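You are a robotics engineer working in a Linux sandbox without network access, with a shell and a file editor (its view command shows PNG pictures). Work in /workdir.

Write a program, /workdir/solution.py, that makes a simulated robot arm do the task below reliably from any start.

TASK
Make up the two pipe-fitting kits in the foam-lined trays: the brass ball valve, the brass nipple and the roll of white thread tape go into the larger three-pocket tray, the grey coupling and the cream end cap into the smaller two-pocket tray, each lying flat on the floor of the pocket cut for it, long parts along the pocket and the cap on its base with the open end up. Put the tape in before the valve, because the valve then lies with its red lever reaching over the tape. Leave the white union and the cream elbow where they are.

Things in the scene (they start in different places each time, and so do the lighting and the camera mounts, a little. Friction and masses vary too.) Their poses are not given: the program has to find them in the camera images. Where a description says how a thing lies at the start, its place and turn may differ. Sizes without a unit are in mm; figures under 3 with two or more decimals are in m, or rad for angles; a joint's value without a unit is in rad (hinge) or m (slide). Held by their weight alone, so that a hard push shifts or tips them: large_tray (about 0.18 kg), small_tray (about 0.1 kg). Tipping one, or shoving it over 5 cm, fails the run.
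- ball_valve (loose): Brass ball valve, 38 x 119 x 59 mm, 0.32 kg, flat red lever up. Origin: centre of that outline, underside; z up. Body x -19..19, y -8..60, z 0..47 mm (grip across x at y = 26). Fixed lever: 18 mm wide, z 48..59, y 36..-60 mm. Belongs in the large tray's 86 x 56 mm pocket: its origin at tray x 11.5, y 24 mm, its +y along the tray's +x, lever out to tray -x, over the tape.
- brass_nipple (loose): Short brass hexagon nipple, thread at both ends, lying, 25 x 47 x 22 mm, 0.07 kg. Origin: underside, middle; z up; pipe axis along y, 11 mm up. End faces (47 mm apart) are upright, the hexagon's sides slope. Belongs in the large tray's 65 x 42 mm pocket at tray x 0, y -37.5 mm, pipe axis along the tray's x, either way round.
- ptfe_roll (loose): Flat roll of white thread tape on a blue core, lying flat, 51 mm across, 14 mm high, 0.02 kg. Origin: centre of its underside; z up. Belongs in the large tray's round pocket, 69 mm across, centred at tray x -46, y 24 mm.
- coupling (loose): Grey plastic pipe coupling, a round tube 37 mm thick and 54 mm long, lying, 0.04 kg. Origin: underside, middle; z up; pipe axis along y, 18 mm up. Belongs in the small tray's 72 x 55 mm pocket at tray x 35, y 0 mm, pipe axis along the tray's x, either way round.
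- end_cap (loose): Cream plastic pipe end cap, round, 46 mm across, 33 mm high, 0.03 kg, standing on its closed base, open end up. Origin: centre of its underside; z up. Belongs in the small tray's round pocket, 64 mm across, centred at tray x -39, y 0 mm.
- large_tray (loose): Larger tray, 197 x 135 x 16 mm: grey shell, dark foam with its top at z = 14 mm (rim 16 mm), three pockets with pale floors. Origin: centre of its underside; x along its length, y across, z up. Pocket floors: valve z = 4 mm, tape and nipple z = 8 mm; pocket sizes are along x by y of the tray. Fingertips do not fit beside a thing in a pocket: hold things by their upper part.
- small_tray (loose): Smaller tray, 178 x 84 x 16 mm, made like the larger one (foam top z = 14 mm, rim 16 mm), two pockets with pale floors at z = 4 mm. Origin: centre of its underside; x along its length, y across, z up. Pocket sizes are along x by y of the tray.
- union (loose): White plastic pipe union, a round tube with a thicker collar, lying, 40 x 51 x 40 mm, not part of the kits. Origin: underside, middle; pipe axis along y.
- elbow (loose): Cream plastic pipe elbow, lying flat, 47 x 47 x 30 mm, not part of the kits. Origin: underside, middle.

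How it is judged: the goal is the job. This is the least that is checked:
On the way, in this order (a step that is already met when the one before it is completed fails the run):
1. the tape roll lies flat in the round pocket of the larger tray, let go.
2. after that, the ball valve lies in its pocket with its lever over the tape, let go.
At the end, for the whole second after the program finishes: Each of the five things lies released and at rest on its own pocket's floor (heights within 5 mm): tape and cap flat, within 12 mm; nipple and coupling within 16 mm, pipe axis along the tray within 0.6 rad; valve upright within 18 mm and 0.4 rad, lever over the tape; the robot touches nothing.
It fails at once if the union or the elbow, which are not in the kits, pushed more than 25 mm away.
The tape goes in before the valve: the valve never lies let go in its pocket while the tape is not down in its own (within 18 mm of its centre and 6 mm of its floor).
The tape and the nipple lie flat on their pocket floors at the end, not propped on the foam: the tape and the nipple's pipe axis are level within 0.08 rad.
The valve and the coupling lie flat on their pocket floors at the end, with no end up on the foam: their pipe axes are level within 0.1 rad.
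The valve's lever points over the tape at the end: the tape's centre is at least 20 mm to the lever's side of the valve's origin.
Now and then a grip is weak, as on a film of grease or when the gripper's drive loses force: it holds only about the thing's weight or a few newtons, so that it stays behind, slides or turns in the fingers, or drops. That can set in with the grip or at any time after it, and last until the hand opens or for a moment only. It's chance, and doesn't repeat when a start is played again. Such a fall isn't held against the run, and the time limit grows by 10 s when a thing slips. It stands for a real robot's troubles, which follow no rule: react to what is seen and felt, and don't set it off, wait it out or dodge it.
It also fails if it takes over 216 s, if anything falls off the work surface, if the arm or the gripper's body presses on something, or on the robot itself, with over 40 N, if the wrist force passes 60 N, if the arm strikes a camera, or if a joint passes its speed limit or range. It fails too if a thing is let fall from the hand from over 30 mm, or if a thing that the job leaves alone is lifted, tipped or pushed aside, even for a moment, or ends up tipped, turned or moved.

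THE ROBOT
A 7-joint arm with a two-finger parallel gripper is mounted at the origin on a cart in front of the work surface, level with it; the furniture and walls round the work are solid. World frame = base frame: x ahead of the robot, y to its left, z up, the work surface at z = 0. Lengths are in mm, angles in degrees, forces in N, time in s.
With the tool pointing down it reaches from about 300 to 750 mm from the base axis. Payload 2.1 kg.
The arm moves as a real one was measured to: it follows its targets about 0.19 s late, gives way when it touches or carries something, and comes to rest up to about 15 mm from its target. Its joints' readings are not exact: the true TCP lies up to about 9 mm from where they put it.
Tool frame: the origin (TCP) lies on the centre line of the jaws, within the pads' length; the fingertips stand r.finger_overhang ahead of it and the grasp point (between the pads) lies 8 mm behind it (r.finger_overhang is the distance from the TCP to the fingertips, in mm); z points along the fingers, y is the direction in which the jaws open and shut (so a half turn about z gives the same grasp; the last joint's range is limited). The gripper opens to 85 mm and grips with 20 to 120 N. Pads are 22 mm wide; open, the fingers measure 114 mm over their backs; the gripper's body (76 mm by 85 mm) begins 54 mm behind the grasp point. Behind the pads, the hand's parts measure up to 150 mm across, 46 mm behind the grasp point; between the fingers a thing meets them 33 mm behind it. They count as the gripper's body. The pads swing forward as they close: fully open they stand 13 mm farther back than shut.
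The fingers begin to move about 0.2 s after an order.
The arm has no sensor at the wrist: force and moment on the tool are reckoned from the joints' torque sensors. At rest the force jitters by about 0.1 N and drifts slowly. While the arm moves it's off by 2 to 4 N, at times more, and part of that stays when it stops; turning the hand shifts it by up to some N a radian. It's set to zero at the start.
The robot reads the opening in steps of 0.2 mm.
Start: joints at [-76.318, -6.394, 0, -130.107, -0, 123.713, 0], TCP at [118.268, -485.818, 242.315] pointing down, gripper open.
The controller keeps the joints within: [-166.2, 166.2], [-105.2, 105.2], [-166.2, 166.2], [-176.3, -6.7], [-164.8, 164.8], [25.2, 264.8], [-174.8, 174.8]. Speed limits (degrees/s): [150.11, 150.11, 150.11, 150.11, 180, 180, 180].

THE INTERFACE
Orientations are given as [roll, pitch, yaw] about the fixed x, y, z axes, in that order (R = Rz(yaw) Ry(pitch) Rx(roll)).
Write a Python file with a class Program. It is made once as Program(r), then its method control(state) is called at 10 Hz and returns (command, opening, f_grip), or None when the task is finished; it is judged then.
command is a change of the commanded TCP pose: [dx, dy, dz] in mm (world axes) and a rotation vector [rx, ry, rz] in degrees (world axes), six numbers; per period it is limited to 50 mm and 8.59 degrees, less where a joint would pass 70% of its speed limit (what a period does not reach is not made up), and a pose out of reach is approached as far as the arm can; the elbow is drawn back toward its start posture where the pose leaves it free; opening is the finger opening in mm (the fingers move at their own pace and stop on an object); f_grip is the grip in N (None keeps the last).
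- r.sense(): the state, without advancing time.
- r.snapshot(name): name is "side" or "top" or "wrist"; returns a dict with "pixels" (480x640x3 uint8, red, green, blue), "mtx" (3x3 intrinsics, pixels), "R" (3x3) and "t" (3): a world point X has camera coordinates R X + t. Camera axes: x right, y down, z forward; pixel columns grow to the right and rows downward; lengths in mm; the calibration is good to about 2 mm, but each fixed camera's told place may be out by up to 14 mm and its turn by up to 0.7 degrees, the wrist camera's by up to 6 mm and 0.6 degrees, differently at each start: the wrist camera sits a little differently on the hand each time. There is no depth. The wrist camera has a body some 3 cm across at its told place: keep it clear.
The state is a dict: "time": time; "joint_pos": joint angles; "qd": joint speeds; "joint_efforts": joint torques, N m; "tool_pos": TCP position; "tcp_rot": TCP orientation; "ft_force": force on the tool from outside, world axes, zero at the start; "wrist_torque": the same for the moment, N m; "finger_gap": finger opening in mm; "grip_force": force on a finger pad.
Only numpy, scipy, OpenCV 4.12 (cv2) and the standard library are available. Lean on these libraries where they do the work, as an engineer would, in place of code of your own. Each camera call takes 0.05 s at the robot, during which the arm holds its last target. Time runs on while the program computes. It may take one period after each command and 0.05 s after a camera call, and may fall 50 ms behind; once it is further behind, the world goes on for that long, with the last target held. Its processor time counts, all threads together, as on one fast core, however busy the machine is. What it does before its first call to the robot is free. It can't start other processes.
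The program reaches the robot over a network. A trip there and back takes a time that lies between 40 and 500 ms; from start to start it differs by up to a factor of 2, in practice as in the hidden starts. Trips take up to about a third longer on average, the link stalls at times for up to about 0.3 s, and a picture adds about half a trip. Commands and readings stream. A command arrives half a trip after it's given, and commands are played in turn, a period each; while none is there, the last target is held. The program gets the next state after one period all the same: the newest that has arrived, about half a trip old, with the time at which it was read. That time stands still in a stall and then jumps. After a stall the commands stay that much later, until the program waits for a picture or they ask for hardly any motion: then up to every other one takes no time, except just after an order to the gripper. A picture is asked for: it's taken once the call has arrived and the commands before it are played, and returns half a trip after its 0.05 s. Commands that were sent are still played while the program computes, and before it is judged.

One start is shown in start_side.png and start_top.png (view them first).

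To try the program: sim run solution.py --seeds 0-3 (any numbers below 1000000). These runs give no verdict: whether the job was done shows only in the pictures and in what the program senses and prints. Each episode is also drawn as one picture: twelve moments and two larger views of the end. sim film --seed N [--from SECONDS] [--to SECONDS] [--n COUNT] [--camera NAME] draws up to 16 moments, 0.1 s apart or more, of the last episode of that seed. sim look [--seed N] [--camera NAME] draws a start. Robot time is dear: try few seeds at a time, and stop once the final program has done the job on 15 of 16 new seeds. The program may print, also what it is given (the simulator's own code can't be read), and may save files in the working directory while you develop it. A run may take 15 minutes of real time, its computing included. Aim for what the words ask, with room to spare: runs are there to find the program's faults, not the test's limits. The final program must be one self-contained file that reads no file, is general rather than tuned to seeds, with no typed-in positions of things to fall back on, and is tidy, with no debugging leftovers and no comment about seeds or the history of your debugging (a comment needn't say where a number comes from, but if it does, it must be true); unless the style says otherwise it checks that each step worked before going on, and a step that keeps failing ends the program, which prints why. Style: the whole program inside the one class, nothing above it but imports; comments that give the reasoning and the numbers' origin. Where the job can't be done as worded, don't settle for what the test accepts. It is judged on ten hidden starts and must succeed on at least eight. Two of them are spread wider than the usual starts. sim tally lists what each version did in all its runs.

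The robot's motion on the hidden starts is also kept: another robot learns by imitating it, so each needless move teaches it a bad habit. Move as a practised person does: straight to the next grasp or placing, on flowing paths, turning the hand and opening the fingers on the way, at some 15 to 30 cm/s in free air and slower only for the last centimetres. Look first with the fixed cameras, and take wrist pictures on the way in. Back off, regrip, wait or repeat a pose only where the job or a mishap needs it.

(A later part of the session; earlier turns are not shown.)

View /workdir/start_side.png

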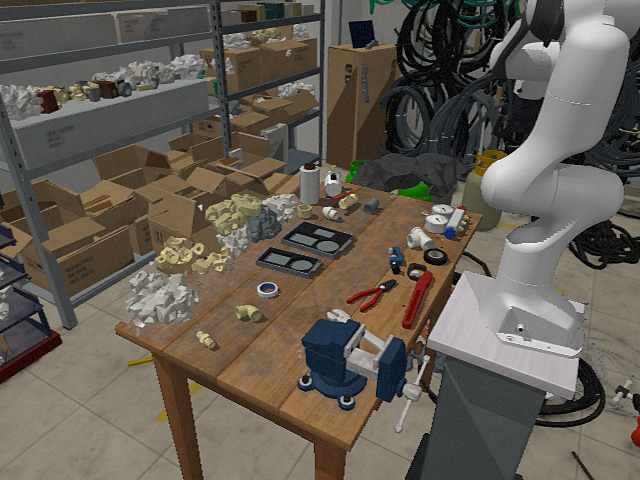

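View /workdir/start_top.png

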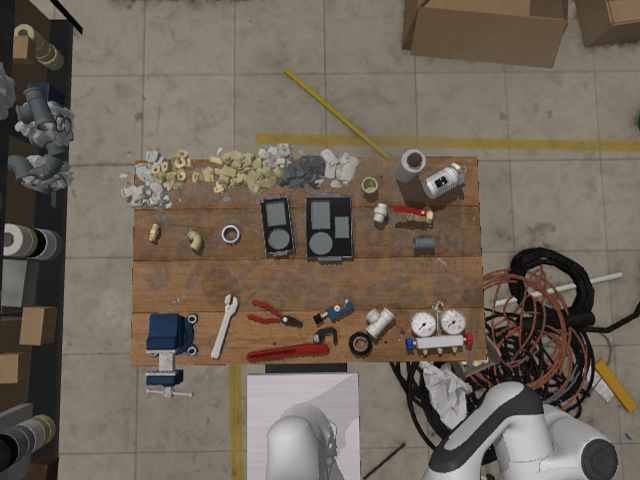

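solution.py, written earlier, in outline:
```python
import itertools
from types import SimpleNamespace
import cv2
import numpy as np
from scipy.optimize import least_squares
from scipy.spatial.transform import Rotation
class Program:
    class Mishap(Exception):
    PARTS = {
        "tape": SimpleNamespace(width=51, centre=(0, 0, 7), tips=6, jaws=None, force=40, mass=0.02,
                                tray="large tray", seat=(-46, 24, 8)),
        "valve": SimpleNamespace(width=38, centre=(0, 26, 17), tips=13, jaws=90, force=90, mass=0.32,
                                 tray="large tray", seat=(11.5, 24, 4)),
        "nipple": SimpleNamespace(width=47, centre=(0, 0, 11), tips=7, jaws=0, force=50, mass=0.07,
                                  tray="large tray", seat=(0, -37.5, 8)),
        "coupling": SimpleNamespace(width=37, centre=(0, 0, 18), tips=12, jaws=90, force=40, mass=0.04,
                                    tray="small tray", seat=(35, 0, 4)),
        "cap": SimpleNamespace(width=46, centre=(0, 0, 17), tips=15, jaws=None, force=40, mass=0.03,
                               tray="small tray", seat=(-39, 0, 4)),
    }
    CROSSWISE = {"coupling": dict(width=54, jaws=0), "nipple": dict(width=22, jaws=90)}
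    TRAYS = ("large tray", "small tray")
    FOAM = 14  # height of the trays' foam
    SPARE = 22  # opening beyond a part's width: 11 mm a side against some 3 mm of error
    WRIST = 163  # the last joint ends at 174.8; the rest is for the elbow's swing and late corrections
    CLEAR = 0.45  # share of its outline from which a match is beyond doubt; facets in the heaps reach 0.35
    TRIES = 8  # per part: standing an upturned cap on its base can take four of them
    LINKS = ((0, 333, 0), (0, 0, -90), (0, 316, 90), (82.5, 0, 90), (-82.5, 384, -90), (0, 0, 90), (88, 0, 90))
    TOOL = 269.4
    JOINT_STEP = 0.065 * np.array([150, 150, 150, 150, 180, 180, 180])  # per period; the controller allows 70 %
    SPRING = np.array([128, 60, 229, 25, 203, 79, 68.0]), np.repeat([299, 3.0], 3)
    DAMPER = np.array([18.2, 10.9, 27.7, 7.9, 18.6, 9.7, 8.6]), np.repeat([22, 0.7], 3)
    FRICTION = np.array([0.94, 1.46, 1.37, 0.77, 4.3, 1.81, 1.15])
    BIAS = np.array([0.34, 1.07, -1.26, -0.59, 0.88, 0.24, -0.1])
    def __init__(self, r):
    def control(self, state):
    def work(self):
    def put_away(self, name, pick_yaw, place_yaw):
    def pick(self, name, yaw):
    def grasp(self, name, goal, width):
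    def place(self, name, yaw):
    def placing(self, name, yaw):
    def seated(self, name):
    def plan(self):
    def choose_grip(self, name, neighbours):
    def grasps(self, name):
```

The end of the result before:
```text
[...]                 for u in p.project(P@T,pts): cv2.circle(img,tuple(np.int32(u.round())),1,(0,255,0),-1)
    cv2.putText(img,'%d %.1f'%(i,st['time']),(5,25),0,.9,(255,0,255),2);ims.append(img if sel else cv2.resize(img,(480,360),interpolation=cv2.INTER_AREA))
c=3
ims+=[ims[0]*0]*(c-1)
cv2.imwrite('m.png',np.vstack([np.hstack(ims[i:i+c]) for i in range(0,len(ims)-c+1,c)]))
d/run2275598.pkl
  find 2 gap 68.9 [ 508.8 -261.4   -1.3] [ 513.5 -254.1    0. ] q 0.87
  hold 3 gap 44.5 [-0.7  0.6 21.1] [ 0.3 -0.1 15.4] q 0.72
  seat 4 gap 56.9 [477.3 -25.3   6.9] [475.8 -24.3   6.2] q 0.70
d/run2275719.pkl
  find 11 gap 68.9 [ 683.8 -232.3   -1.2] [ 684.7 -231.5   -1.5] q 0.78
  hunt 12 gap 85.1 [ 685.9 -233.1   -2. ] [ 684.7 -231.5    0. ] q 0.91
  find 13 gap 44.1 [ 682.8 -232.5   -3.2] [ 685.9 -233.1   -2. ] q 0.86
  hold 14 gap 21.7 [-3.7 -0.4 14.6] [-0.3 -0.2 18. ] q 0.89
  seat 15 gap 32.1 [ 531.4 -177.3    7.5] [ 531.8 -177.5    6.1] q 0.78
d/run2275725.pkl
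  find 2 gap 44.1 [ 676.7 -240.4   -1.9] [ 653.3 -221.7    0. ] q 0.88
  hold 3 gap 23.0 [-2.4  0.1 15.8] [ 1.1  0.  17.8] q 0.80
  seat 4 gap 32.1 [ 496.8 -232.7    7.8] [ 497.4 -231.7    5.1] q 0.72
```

```bash
cd /workdir && cat > t_n.py <<'E'
import pickle,cv2,numpy as np
from solution import Program
p=Program(type('R',(),dict(finger_overhang=11)));ims=[]
for f in ['d/run2275719.pkl','d/run2275725.pkl','d/run2275598.pkl']:
    d=pickle.load(open(f,'rb'))
    for w,n,i,P,T,q,T0 in d['notes']:
        if n=='nipple' and w in('hold','seat'):
            img=d['shots'][i][1]['pixels'][...,::-1].copy()
            c=p.project(P@T,np.array([[0,0,11.]]))[0].astype(int)
            x0,y0=c[0]-110,min(c[1]-110,260);img=cv2.resize(cv2.convertScaleAbs(img[y0:y0+220,x0:x0+220],alpha=1.3),None,fx=3,fy=3,interpolation=cv2.INTER_CUBIC)
            for _,pts,_ in p.outline(P@T,p.models[n],4):
                for u in p.project(P@T,pts): cv2.circle(img,tuple(np.int32(((u-[x0,y0]+.5)*3).round())),2,(0,255,0),-1)
            ims.append(img);print(w,p.twist(T0,T).round(1))
cv2.imwrite('m.png',np.vstack([np.hstack(ims[0::2]),np.hstack(ims[1::2])]))
E
python3 t_n.py
```

View /workdir/m.png

```text
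hold [-3.4 -0.2 -3.4  1.6 -0.7 -0. ]
seat [ -0.4   0.3   1.4   7.1   4.9 179.3]
hold [-3.5  0.1 -2.   0.  -4.   0. ]
seat [  -0.7   -1.     2.7   -6.3   -3.2 -179.5]
hold [-1.   0.7  5.8 -0.5  0.   0. ]
seat [ 1.400e+00 -1.000e+00  7.000e-01  2.400e+00  1.000e-01 -1.791e+02]
```

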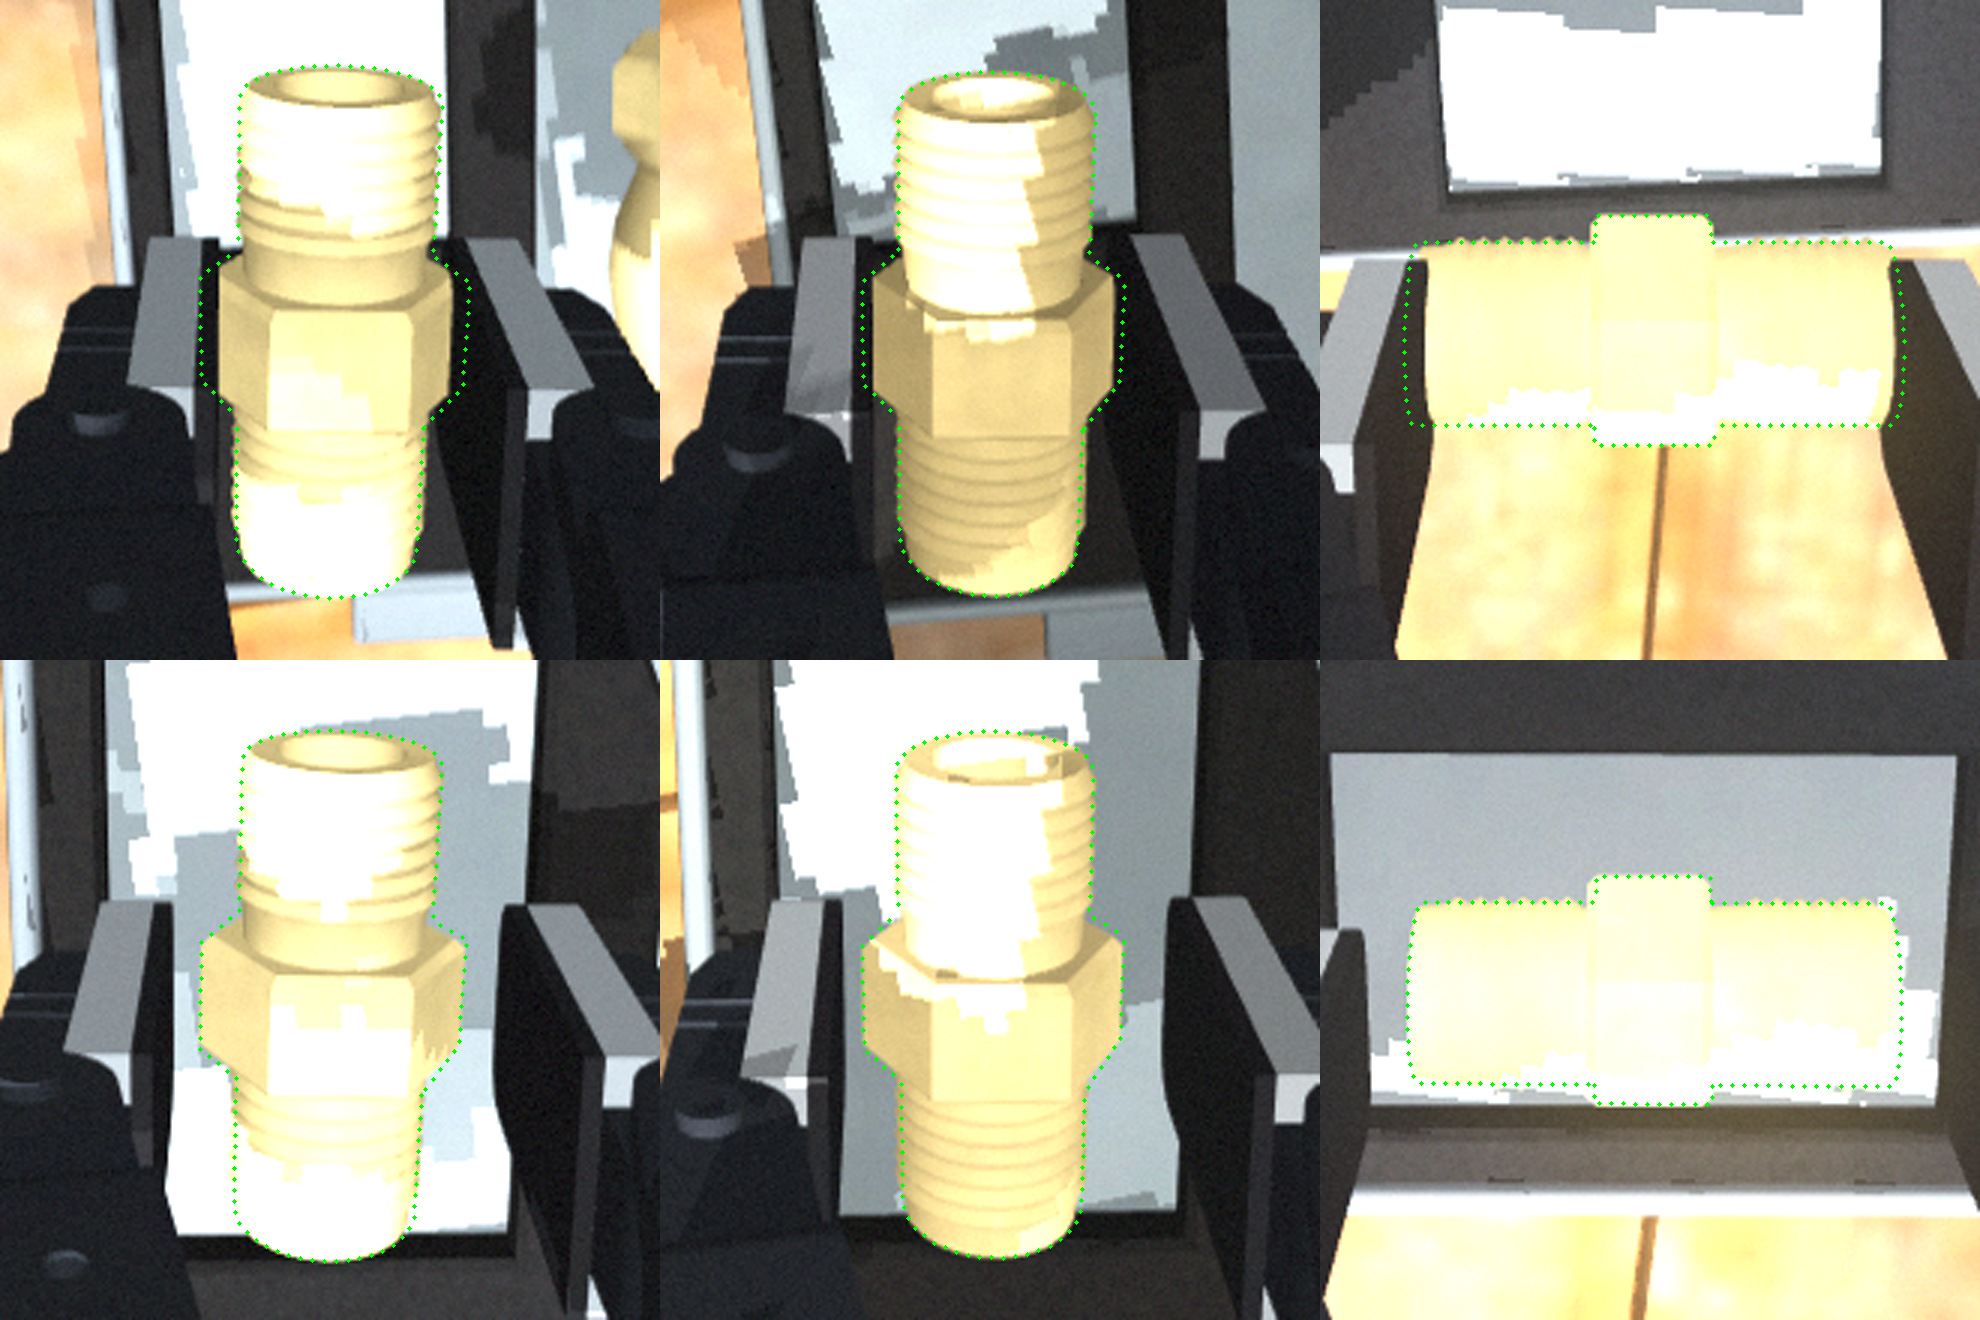

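```bash
cd /workdir && cat > t_n2.py <<'E'
import pickle,cv2,glob,os,numpy as np
from types import SimpleNamespace as NS
from solution import Program
np.set_printoptions(precision=1,suppress=True,linewidth=200)
p=Program(type('R',(),dict(finger_overhang=11)))
cases=[]
for f in sorted(glob.glob('d/run*.pkl'),key=os.path.getmtime)[-14:]:
    d=pickle.load(open(f,'rb'))
    if 'mounts' not in d or not d['mounts']: continue
    for w,n,i,P,T,q,T0 in d['notes']:
        if n=='nipple' and w in('hold','seat','find') and q>.55:
            _,shot,st,_=d['shots'][i];v=p.make_view(shot);v.P=P
            sh0=d['shots'][1];p.state=sh0[2];mount=p.frame(sh0[1]['R'],sh0[1]['t'])@p.tool()
            p.blank(v.clear,shot['mtx']@mount[:3]@max(d['mounts'],key=lambda m:m[1])[0],p.finger_model(st['finger_gap']),2)
            cases.append((w,st['finger_gap']<40,v,T,T0))
print(len(cases))
for r,c,e in [(9,0,9),(9,1,8),(9.2,1.2,8),(9.2,1.5,7.6),(9.3,2,7.4)]:
    m=p.models['nipple'];m.layers[0].pieces=(p.pipe(11,(-23.45,e),(c-23.45,r),(23.45-c,r),(23.45,e)),m.layers[0].pieces[1])
    out={}
    for w,cross,v,T,T0 in cases:
        if w=='seat':
            S=p.pose(*T[:2,3],T0[2,3],p.heading(T));F,q=p.fit(v,m,S,[4,4,2,2,2,3],(3,2),soft=True)
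            off=np.linalg.inv(T0)@F;row=[p.centre('nipple',off)[2]-11,np.degrees(np.arcsin(abs(off[2,1]))),q*10]
        elif w=='hold':
            F,q=p.fit(v,m,T0,[4,1,2,1,4*cross,0],soft=True);t=p.twist(T0,F);row=[t[0],t[2],t[4],q*10]
        else:
            F,q=p.fit(v,m,T,[5,5,6,0,0,5]);row=[F[2,3]-T[2,3],q*10]
        out.setdefault((w,cross),[]).append(row)
    print(r,c,e)
    for k,a in sorted(out.items()):
        a=np.array(a);print('  ',k,len(a),a.tolist() and (a.round(1).tolist() if k[1] else (a.mean(0),a.std(0),np.abs(a).max(0))))
E
python3 t_n2.py
```

```text
34
9 0 9
   ('find', False) 13 (array([0.2, 8.6]), array([0.5, 0.3]), array([1.4, 9.1]))
   ('hold', False) 9 (array([-1.2,  0.6,  0. ,  7.3]), array([0.7, 2.1, 0. , 0.5]), array([2. , 5.8, 0. , 8.3]))
   ('hold', True) 2 [[-3.4, -3.4, -0.7, 8.9], [-3.5, -2.0, -4.0, 8.0]]
   ('seat', False) 8 (array([0.3, 1.1, 7.6]), array([0.5, 0.5, 0.5]), array([1.2, 2. , 8. ]))
   ('seat', True) 2 [[0.7, 2.8, 7.8], [2.6, 3.7, 7.1]]
9 1 8
   ('find', False) 13 (array([1.5, 8.7]), array([0.8, 0.2]), array([2.9, 9.2]))
   ('hold', False) 9 (array([-1. ,  0.9,  0. ,  7.2]), array([0.9, 1.8, 0. , 0.6]), array([1.9, 5.5, 0. , 8. ]))
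   ('hold', True) 2 [[-3.0, -4.3, 4.1, 8.9], [-3.2, -2.8, 0.3, 8.0]]
   ('seat', False) 8 (array([1.3, 1.7, 7.8]), array([0.5, 0.8, 0.5]), array([1.9, 3. , 8.5]))
   ('seat', True) 2 [[1.8, 2.9, 7.5], [3.2, 0.3, 6.5]]
9.2 1.2 8
   ('find', False) 13 (array([1. , 8.7]), array([0.7, 0.3]), array([2.7, 9.1]))
   ('hold', False) 9 (array([-0.6,  1.8, -0. ,  7.2]), array([0.9, 1.8, 0. , 0.6]), array([1.7, 6.5, 0. , 7.9]))
   ('hold', True) 2 [[-2.5, -3.5, 6.0, 8.8], [-2.5, -1.9, 2.6, 8.5]]
   ('seat', False) 8 (array([1.2, 1.3, 7.7]), array([0.4, 0.5, 0.7]), array([1.8, 2. , 8.3]))
   ('seat', True) 2 [[1.7, 3.0, 8.0], [2.4, 1.6, 6.5]]
9.2 1.5 7.6
   ('find', False) 13 (array([1.8, 8.5]), array([1. , 0.3]), array([3.7, 9.1]))
   ('hold', False) 9 (array([-0.7,  1.8, -0. ,  7. ]), array([0.9, 2. , 0. , 0.6]), array([1.6, 6.6, 0. , 7.9]))
   ('hold', True) 2 [[-2.7, -4.3, 6.6, 8.7], [-2.7, -2.6, 3.4, 8.5]]
   ('seat', False) 8 (array([1.7, 1.6, 7.5]), array([0.5, 0.9, 0.7]), array([2.3, 2.8, 8.2]))
   ('seat', True) 2 [[1.9, 5.6, 7.7], [2.8, 1.0, 6.2]]
9.3 2 7.4
   ('find', False) 13 (array([1.9, 8.2]), array([1.1, 0.3]), array([4.2, 8.8]))
   ('hold', False) 9 (array([-0.4,  2.3, -0. ,  7. ]), array([0.9, 1.8, 0. , 0.6]), array([1.9, 7. , 0. , 8. ]))
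   ('hold', True) 2 [[-2.6, -5.2, 8.1, 8.5], [-2.3, -2.5, 6.3, 8.5]]
   ('seat', False) 8 (array([1.6, 1.9, 7. ]), array([0.4, 0.6, 0.6]), array([2.2, 2.6, 7.8]))
   ('seat', True) 2 [[2.2, 4.8, 7.7], [2.8, 0.0, 6.4]]
```

```bash
cd /workdir && cat short.py | tail -8; sed 's/48/39/' short.py > short2.py; sim run short2.py --seeds 605,608 | grep -E "seed|nipple|large|pkl|arrive"
```

```text
exec(open('/workdir/dev.py').read())
Dev=Program
class Program(Dev):
    def work(s):
        for c in Dev.work(s):
            if s.state['time']>48: return
            yield c
seed 605: ran (40.67 s, 0.87 s of it while the program computed)
    [('coupling', -85, 0), ('cap', 90, 145), ('nipple', 168, 0), ('tape', -60, -60), ('valve', -105, 0)] unsure set()
    23.6 #8 find nipple [391.9 370.9  -1.8] d [ 5.   5.6 -0.   0.   0.   4.7] q 0.86
    29.6 #9 hold nipple [-0.8  0.1 15.2] d [-0.2  0.1 -2.7 -0.  -7.1 -0. ] q 0.72
    29.6 #9 find large tray [493.7 -11.2  -1.8] d [-0.8 -1.6 -0.1  0.   0.   0.4] q 0.72
    31.9 #10 seat nipple [492.7 -50.4  10.9] d [-1.5 -1.7  4.7 -4.   6.  -0.2] q 0.72
    31.9 s, nipple: it is not seen lying in its pocket.
    34.4 #11 find large tray [493.9 -14.5  -2. ] d [ 0.2 -3.2 -0.1  0.   0.  -0. ] q 0.74
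    34.4 #11 hunt nipple [494.2 -52.3   8.4] d [ 2.8 -2.6  8.4  6.1  6.4 90.3] q 0.92
    36.9 #12 find large tray [494.4 -14.   -2.2] d [ 0.6  0.5 -0.3  0.   0.   0.1] q 0.70
    36.9 #12 find nipple [494.2 -52.4   8. ] d [-0.1 -0.1 -0.4 -0.6  0.3  2.6] q 0.84
    d/run2290115.pkl
seed 608: ran (40.88 s, 0.92 s of it while the program computed)
    [('coupling', -47, 10), ('cap', -30, -25), ('nipple', -5, -2), ('tape', 75, 75), ('valve', 143, -2)] unsure set()
    25.8 #8 find nipple [567.2 430.4  -2.1] d [4.5 3.1 0.  0.  0.  1.8] q 0.86
    31.6 #9 hold nipple [-3.4 -2.  13.9] d [-4.1 -2.  -3.8 10.6 -6.5  0. ] q 0.79
    31.6 #9 find large tray [559.  -70.8  -2.3] d [-3.3 -1.5 -0.1  0.   0.  -0.1] q 0.81
    34.4 #10 seat nipple [ 559.9 -108.3    9.4] d [  2.1  -0.1   3.7   9.1   1.1 179.1] q 0.75
    d/run2290097.pkl
seed 605 drawn, picture: /workdir/pics/film_93_605.png
seed 608 drawn, picture: /workdir/pics/film_93_608.png
```

```bash
cd /workdir && python3 - <<'E'
s=open('t_n2.py').read()
s=s.replace("[-14:]","[-16:]").replace("for r,c,e in [(9,0,9),(9,1,8),(9.2,1.2,8),(9.2,1.5,7.6),(9.3,2,7.4)]:","for r,c,e,R,h in [(9,0,9,12.5,5.6),(9.2,0,9.2,12.5,5.6),(9.35,0,9.35,12.5,5.6),(9.3,.6,8.7,12.6,5.6),(9.4,.6,8.8,12.7,5.6),(9.4,1,8.5,12.7,5.8),(9.5,.8,8.7,12.7,5.8)]:")
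s=s.replace("m.layers[0].pieces[1])","p.pipe(11,(-h,R),(h,R),sides=6))").replace("print(r,c,e)","print(r,c,e,R,h)")
open('t_n2.py','w').write(s)
E
python3 t_n2.py; sed -i "s#\['d/run2275719.pkl','d/run2275725.pkl','d/run2275598.pkl'\]#['d/run2290115.pkl','d/run2290097.pkl']#; s/x0,y0=c\[0\]-110,min(c\[1\]-110,260)/x0,y0=c[0]-110,min(c[1]-110,260)/" t_n.py; python3 t_n.py
```

View /workdir/m.png

```text
41
9 0 9 12.5 5.6
   ('find', False) 16 (array([0.1, 8.6]), array([0.5, 0.3]), array([1.4, 9.1]))
   ('hold', False) 9 (array([-1.2,  0.6,  0. ,  7.3]), array([0.7, 2.1, 0. , 0.5]), array([2. , 5.8, 0. , 8.3]))
   ('hold', True) 4 [[-3.4, -3.4, -0.7, 8.9], [-3.5, -2.0, -4.0, 8.0], [-4.1, -3.8, -6.5, 7.9], [-0.2, -2.7, -7.1, 7.2]]
   ('seat', False) 8 (array([0.3, 1.1, 7.6]), array([0.5, 0.5, 0.5]), array([1.2, 2. , 8. ]))
   ('seat', True) 4 [[0.7, 2.8, 7.8], [2.6, 3.7, 7.1], [3.8, 0.1, 5.9], [5.9, 1.7, 3.7]]
9.2 0 9.2 12.5 5.6
   ('find', False) 16 (array([-0.6,  8.6]), array([0.5, 0.3]), array([1.9, 9. ]))
   ('hold', False) 9 (array([-0.7,  1.6,  0. ,  7.2]), array([0.8, 1.9, 0. , 0.6]), array([1.7, 6.4, 0. , 8.3]))
   ('hold', True) 4 [[-2.4, -1.8, 1.8, 9.0], [-2.4, -0.2, -1.4, 8.1], [-3.4, -2.6, -4.8, 8.0], [0.5, -1.4, -6.2, 7.7]]
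   ('seat', False) 8 (array([-0.1,  0.8,  7.6]), array([0.4, 0.6, 0.7]), array([0.7, 1.8, 8.1]))
   ('seat', True) 4 [[0.6, 3.8, 8.1], [1.6, 2.9, 7.4], [3.4, 1.0, 6.4], [4.1, 0.5, 3.9]]
9.35 0 9.35 12.5 5.6
   ('find', False) 16 (array([-1. ,  8.3]), array([0.9, 0.4]), array([3.1, 8.9]))
   ('hold', False) 9 (array([-0.3,  2.6, -0. ,  7. ]), array([0.9, 2.1, 0. , 0.7]), array([1.8, 8. , 0. , 8.1]))
   ('hold', True) 4 [[-1.8, -0.6, 3.8, 8.6], [-1.8, 0.8, -0.2, 8.2], [-2.0, -0.1, -1.8, 8.2], [1.5, 0.3, -4.4, 7.5]]
   ('seat', False) 8 (array([-0.4,  1.4,  7.3]), array([0.5, 0.7, 0.7]), array([1.2, 2.4, 8.1]))
   ('seat', True) 4 [[0.1, 3.8, 8.1], [1.2, 2.9, 7.5], [2.9, 1.3, 6.3], [2.0, 0.5, 5.1]]
9.3 0.6 8.7 12.6 5.6
   ('find', False) 16 (array([-0.6,  8.5]), array([0.8, 0.3]), array([2.7, 9. ]))
   ('hold', False) 9 (array([-0.2,  2.8, -0. ,  7.1]), array([0.8, 2.2, 0. , 0.6]), array([1.6, 8.1, 0. , 7.9]))
   ('hold', True) 4 [[-2.0, -1.9, 5.1, 8.7], [-2.2, -0.6, 1.3, 8.5], [-2.3, -1.2, -0.2, 8.3], [1.4, -0.7, -1.9, 7.7]]
   ('seat', False) 8 (array([0.3, 1.3, 7.5]), array([0.4, 0.6, 0.7]), array([1. , 2.4, 8. ]))
   ('seat', True) 4 [[0.5, 0.2, 8.0], [1.6, 0.8, 7.5], [2.3, 0.0, 6.0], [2.7, 0.2, 4.3]]
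9.4 0.6 8.8 12.7 5.6
   ('find', False) 16 (array([-1.9,  8.3]), array([1.2, 0.4]), array([4.1, 8.9]))
   ('hold', False) 9 (array([0.5, 4.2, 0. , 7. ]), array([0.9, 2. , 0. , 0.6]), array([2.6, 9.2, 0. , 7.7]))
   ('hold', True) 4 [[-1.9, -1.6, 5.3, 8.5], [-2.0, -0.2, 1.4, 8.5], [-2.0, -0.7, 0.5, 8.3], [1.9, 0.1, -0.9, 7.7]]
   ('seat', False) 8 (array([0.1, 1.3, 7.1]), array([0.4, 0.6, 0.6]), array([0.5, 2.6, 7.7]))
   ('seat', True) 4 [[-0.3, 1.6, 7.8], [0.9, 1.5, 7.3], [1.2, 0.6, 5.8], [1.6, 0.2, 4.3]]
9.4 1 8.5 12.7 5.8
   ('find', False) 16 (array([-1.6,  8.3]), array([1.4, 0.3]), array([4.2, 8.7]))
   ('hold', False) 9 (array([0.5, 4.3, 0. , 7.2]), array([0.9, 2. , 0. , 0.6]), array([2.8, 9.1, 0. , 7.9]))
   ('hold', True) 4 [[-2.1, -2.5, 6.7, 8.3], [-2.1, -0.7, 2.3, 8.6], [-1.9, -1.1, 1.9, 8.3], [1.7, -0.4, -0.1, 7.6]]
   ('seat', False) 8 (array([0.4, 1. , 7. ]), array([0.4, 0.6, 0.7]), array([1. , 2.3, 7.5]))
   ('seat', True) 4 [[-0.3, 4.1, 7.5], [0.6, 3.2, 7.3], [1.0, 0.8, 5.9], [1.1, 0.8, 4.4]]
9.5 0.8 8.7 12.7 5.8
   ('find', False) 16 (array([-2.3,  7.9]), array([1.7, 0.5]), array([5. , 8.5]))
   ('hold', False) 9 (array([ 0.9,  5.1, -0. ,  7. ]), array([0.9, 1.9, 0. , 0.5]), array([ 3.1, 10. ,  0. ,  7.8]))
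   ('hold', True) 4 [[-1.7, -2.0, 6.7, 8.2], [-2.1, -0.8, 1.5, 8.3], [-1.6, -0.3, 2.0, 8.2], [2.2, 0.4, 0.4, 7.6]]
   ('seat', False) 8 (array([0. , 1.3, 6.5]), array([0.5, 0.4, 0.7]), array([0.8, 2. , 7.2]))
   ('seat', True) 4 [[-0.8, 2.7, 7.4], [0.3, 2.8, 7.3], [0.1, 0.3, 6.1], [0.1, 0.2, 4.3]]
hold [-0.2  0.1 -2.7 -0.  -7.1 -0. ]
seat [-1.5 -1.7  4.7 -4.   6.  -0.2]
hold [-4.1 -2.  -3.8 10.6 -6.5  0. ]
seat [ 2.100e+00 -1.000e-01  3.700e+00  9.100e+00  1.100e+00  1.791e+02]
```

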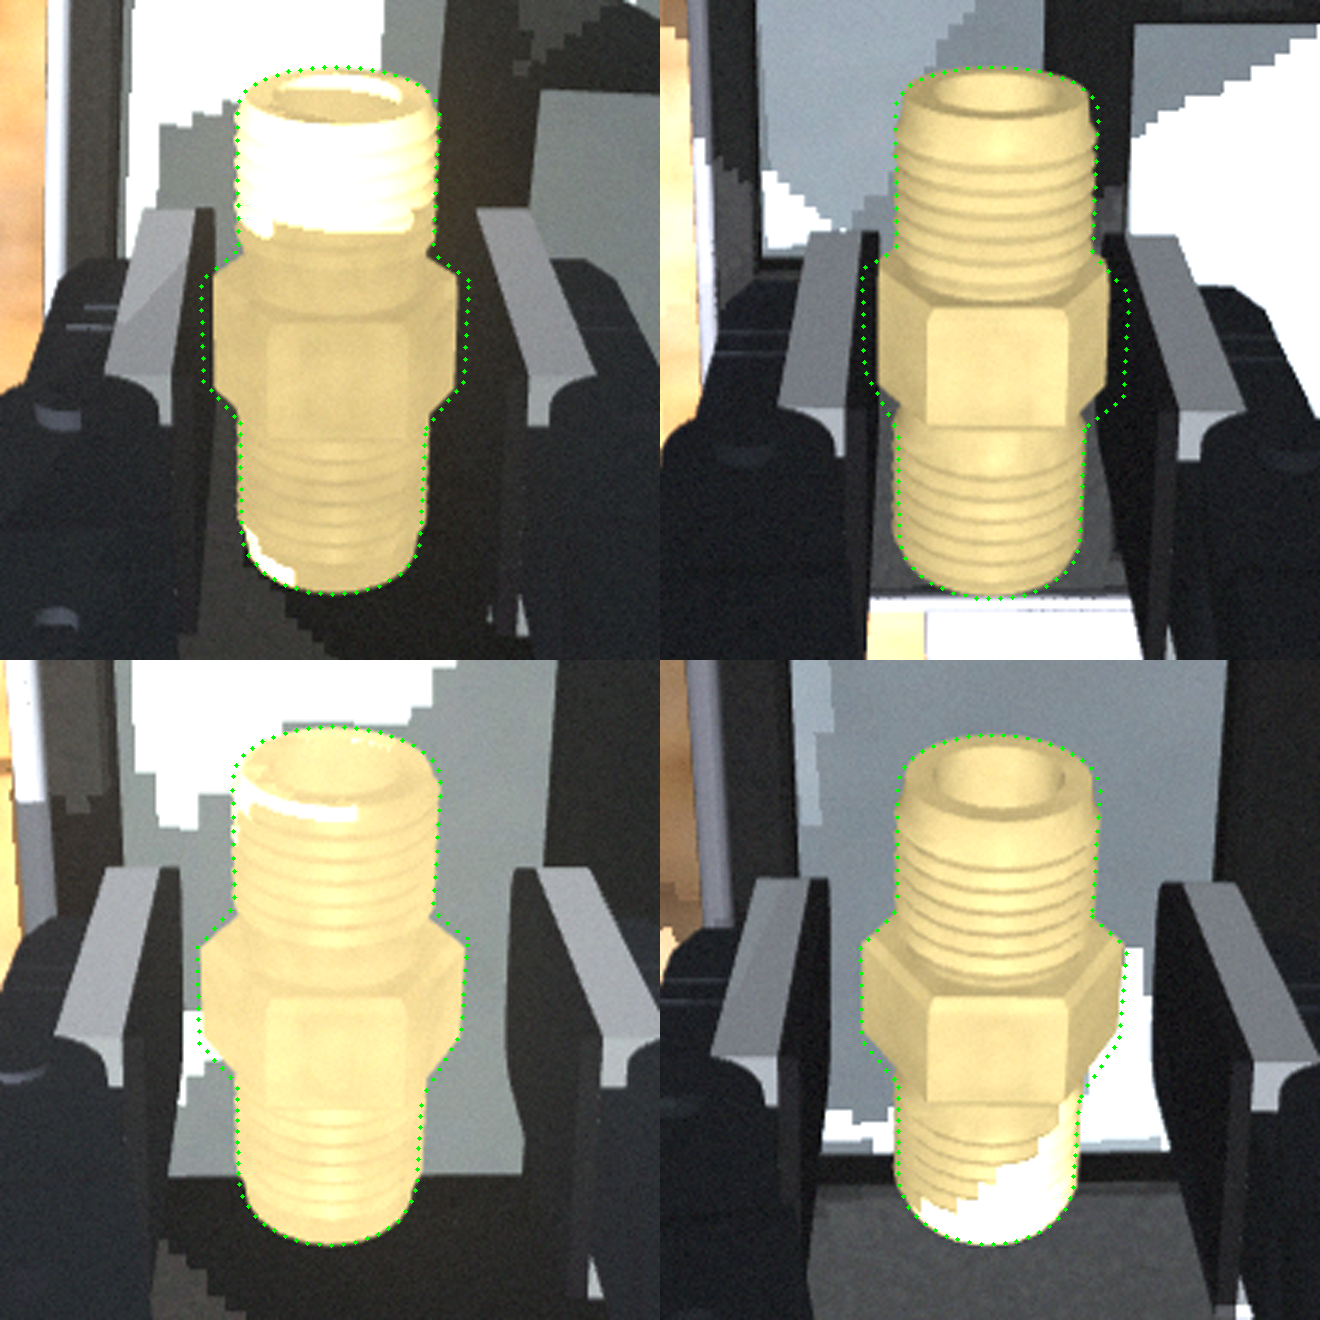

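```bash
cd /workdir && python3 - <<'E'
import re
s=open('t_n2.py').read()
s=re.sub(r"for r,c,e,R,h in \[.*\]:","for r,c,e,R,h in [(9,0,9,12.5,5.6),(9.15,0,9.15,12.5,5.6),(9.2,0,9.2,12.6,5.6),(9.15,.4,8.75,12.6,5.6),(9.2,.4,8.8,12.6,5.6)]:",s)
s=s.replace("4*cross","0")
open('t_n2.py','w').write(s)
E
python3 t_n2.py; cat ed.py; grep -n "jaws" solution.py
```

```text
41
9 0 9 12.5 5.6
   ('find', False) 16 (array([0.1, 8.6]), array([0.5, 0.3]), array([1.4, 9.1]))
   ('hold', False) 9 (array([-1.2,  0.6,  0. ,  7.3]), array([0.7, 2.1, 0. , 0.5]), array([2. , 5.8, 0. , 8.3]))
   ('hold', True) 4 [[-3.2, -3.1, 0.0, 8.8], [-2.2, -0.2, 0.0, 7.8], [-2.0, -0.8, -0.0, 7.2], [2.3, 0.8, -0.0, 6.3]]
   ('seat', False) 8 (array([0.3, 1.1, 7.6]), array([0.5, 0.5, 0.5]), array([1.2, 2. , 8. ]))
   ('seat', True) 4 [[0.7, 2.8, 7.8], [2.6, 3.7, 7.1], [3.8, 0.1, 5.9], [5.9, 1.7, 3.7]]
9.15 0 9.15 12.5 5.6
   ('find', False) 16 (array([-0.3,  8.7]), array([0.6, 0.2]), array([1.6, 9. ]))
   ('hold', False) 9 (array([-0.8,  1.5, -0. ,  7.3]), array([0.9, 1.9, 0. , 0.7]), array([1.8, 6.2, 0. , 8.4]))
   ('hold', True) 4 [[-3.0, -2.7, 0.0, 8.8], [-2.0, 0.2, 0.0, 8.1], [-1.8, -0.3, 0.0, 7.9], [2.5, 1.2, 0.0, 7.2]]
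   ('seat', False) 8 (array([-0.1,  1.2,  7.7]), array([0.4, 0.5, 0.6]), array([0.6, 1.7, 8.2]))
   ('seat', True) 4 [[0.6, 3.5, 8.1], [1.8, 2.8, 7.3], [4.2, 0.6, 6.3], [4.8, 0.1, 3.9]]
9.2 0 9.2 12.6 5.6
   ('find', False) 16 (array([-0.9,  8.6]), array([0.5, 0.3]), array([2. , 9.1]))
   ('hold', False) 9 (array([-0.4,  2.3,  0. ,  7.3]), array([0.8, 2. , 0. , 0.6]), array([1.7, 7.5, 0. , 8. ]))
   ('hold', True) 4 [[-2.9, -2.5, 0.0, 8.7], [-2.0, 0.3, 0.0, 8.2], [-1.8, -0.3, -0.0, 7.7], [2.5, 1.3, 0.0, 7.2]]
   ('seat', False) 8 (array([-0.2,  1.3,  7.6]), array([0.4, 0.5, 0.6]), array([0.7, 2.1, 8.1]))
   ('seat', True) 4 [[0.3, 3.1, 8.1], [1.3, 2.2, 7.3], [3.2, 0.6, 6.2], [4.0, 0.6, 4.1]]
9.15 0.4 8.75 12.6 5.6
   ('find', False) 16 (array([-0.2,  8.7]), array([0.5, 0.3]), array([1.6, 9. ]))
   ('hold', False) 9 (array([-0.5,  2. ,  0. ,  7.3]), array([0.8, 1.9, 0. , 0.7]), array([1.5, 6.8, 0. , 8.2]))
   ('hold', True) 4 [[-3.3, -3.7, 0.0, 8.5], [-2.5, -0.9, 0.0, 8.2], [-2.3, -1.3, -0.0, 8.1], [2.0, 0.1, 0.0, 7.3]]
   ('seat', False) 8 (array([0.3, 1.5, 7.7]), array([0.5, 0.7, 0.7]), array([1.1, 2.4, 8.3]))
   ('seat', True) 4 [[0.6, 0.5, 8.0], [1.5, 0.3, 7.0], [3.5, 0.5, 5.8], [5.0, 0.6, 4.2]]
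9.2 0.4 8.8 12.6 5.6
   ('find', False) 16 (array([-0.5,  8.6]), array([0.8, 0.3]), array([3.1, 9. ]))
   ('hold', False) 9 (array([-0.4,  2.2,  0. ,  7.3]), array([0.7, 2.1, 0. , 0.7]), array([1.3, 7.3, 0. , 8.1]))
   ('hold', True) 4 [[-3.3, -3.5, 0.0, 8.4], [-2.4, -0.7, 0.0, 8.2], [-2.2, -1.2, -0.0, 8.2], [2.0, 0.2, 0.0, 7.3]]
   ('seat', False) 8 (array([0.3, 1.2, 7.7]), array([0.5, 0.8, 0.7]), array([1. , 2.3, 8.3]))
   ('seat', True) 4 [[0.5, 0.2, 8.1], [1.1, 0.3, 7.2], [3.1, 0.4, 6.3], [4.1, 0.3, 3.9]]
s=open('solution.py').read()
def rep(a,b,new):
    global s
    i=s.index(a);j=s.index(b,i) if b else len(s);s=s[:i]+new+s[j:]
def sub(a,b):
    global s
    assert s.count(a)==1,(s.count(a),a)
    s=s.replace(a,b)
def save(): open('solution.py','w').write(s)
27:    #   width   across the jaws
31:    #   jaws    hand's yaw less the part's, None for round parts. The nipple is held by its upright
36:        "tape": SimpleNamespace(width=51, centre=(0, 0, 7), tips=6, jaws=None, force=40, mass=0.02,
38:        "valve": SimpleNamespace(width=38, centre=(0, 26, 17), tips=13, jaws=90, force=90, mass=0.32,
40:        "nipple": SimpleNamespace(width=47, centre=(0, 0, 11), tips=7, jaws=0, force=50, mass=0.07,
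42:        "coupling": SimpleNamespace(width=37, centre=(0, 0, 18), tips=12, jaws=90, force=40, mass=0.04,
44:        "cap": SimpleNamespace(width=46, centre=(0, 0, 17), tips=15, jaws=None, force=40, mass=0.03,
48:    CROSSWISE = {"coupling": dict(width=54, jaws=0), "nipple": dict(width=22, jaws=90)}
141:        if part.jaws is not None:
166:        self.in_hand[1, 3] -= self.centre(name, self.in_hand)[1]  # the jaws centre it
199:        # Undo a swing about the jaws' axis by tilting the hand. Under 6 degrees the part settles by
202:        pitch = 0 if abs(pitch) < 6 or part.jaws == 0 else np.clip(pitch, -35, 35)
203:        if part.jaws is not None:
263:        if part.jaws is None:
265:                # The cap is set down with the jaws across its tray, away from the coupling.
271:                square = self.heading(T) + part.jaws + 180 * half
502:        spread = [4, 1, 2, 1 + 3 * valve, 4 * (part.jaws != 0), 3 * valve]
506:            swings = [0] if part.jaws == 0 else range(-48, 49, 8)
724:        The jaws close along the axis of that turn. The hand leans half the turn one way to take the
```

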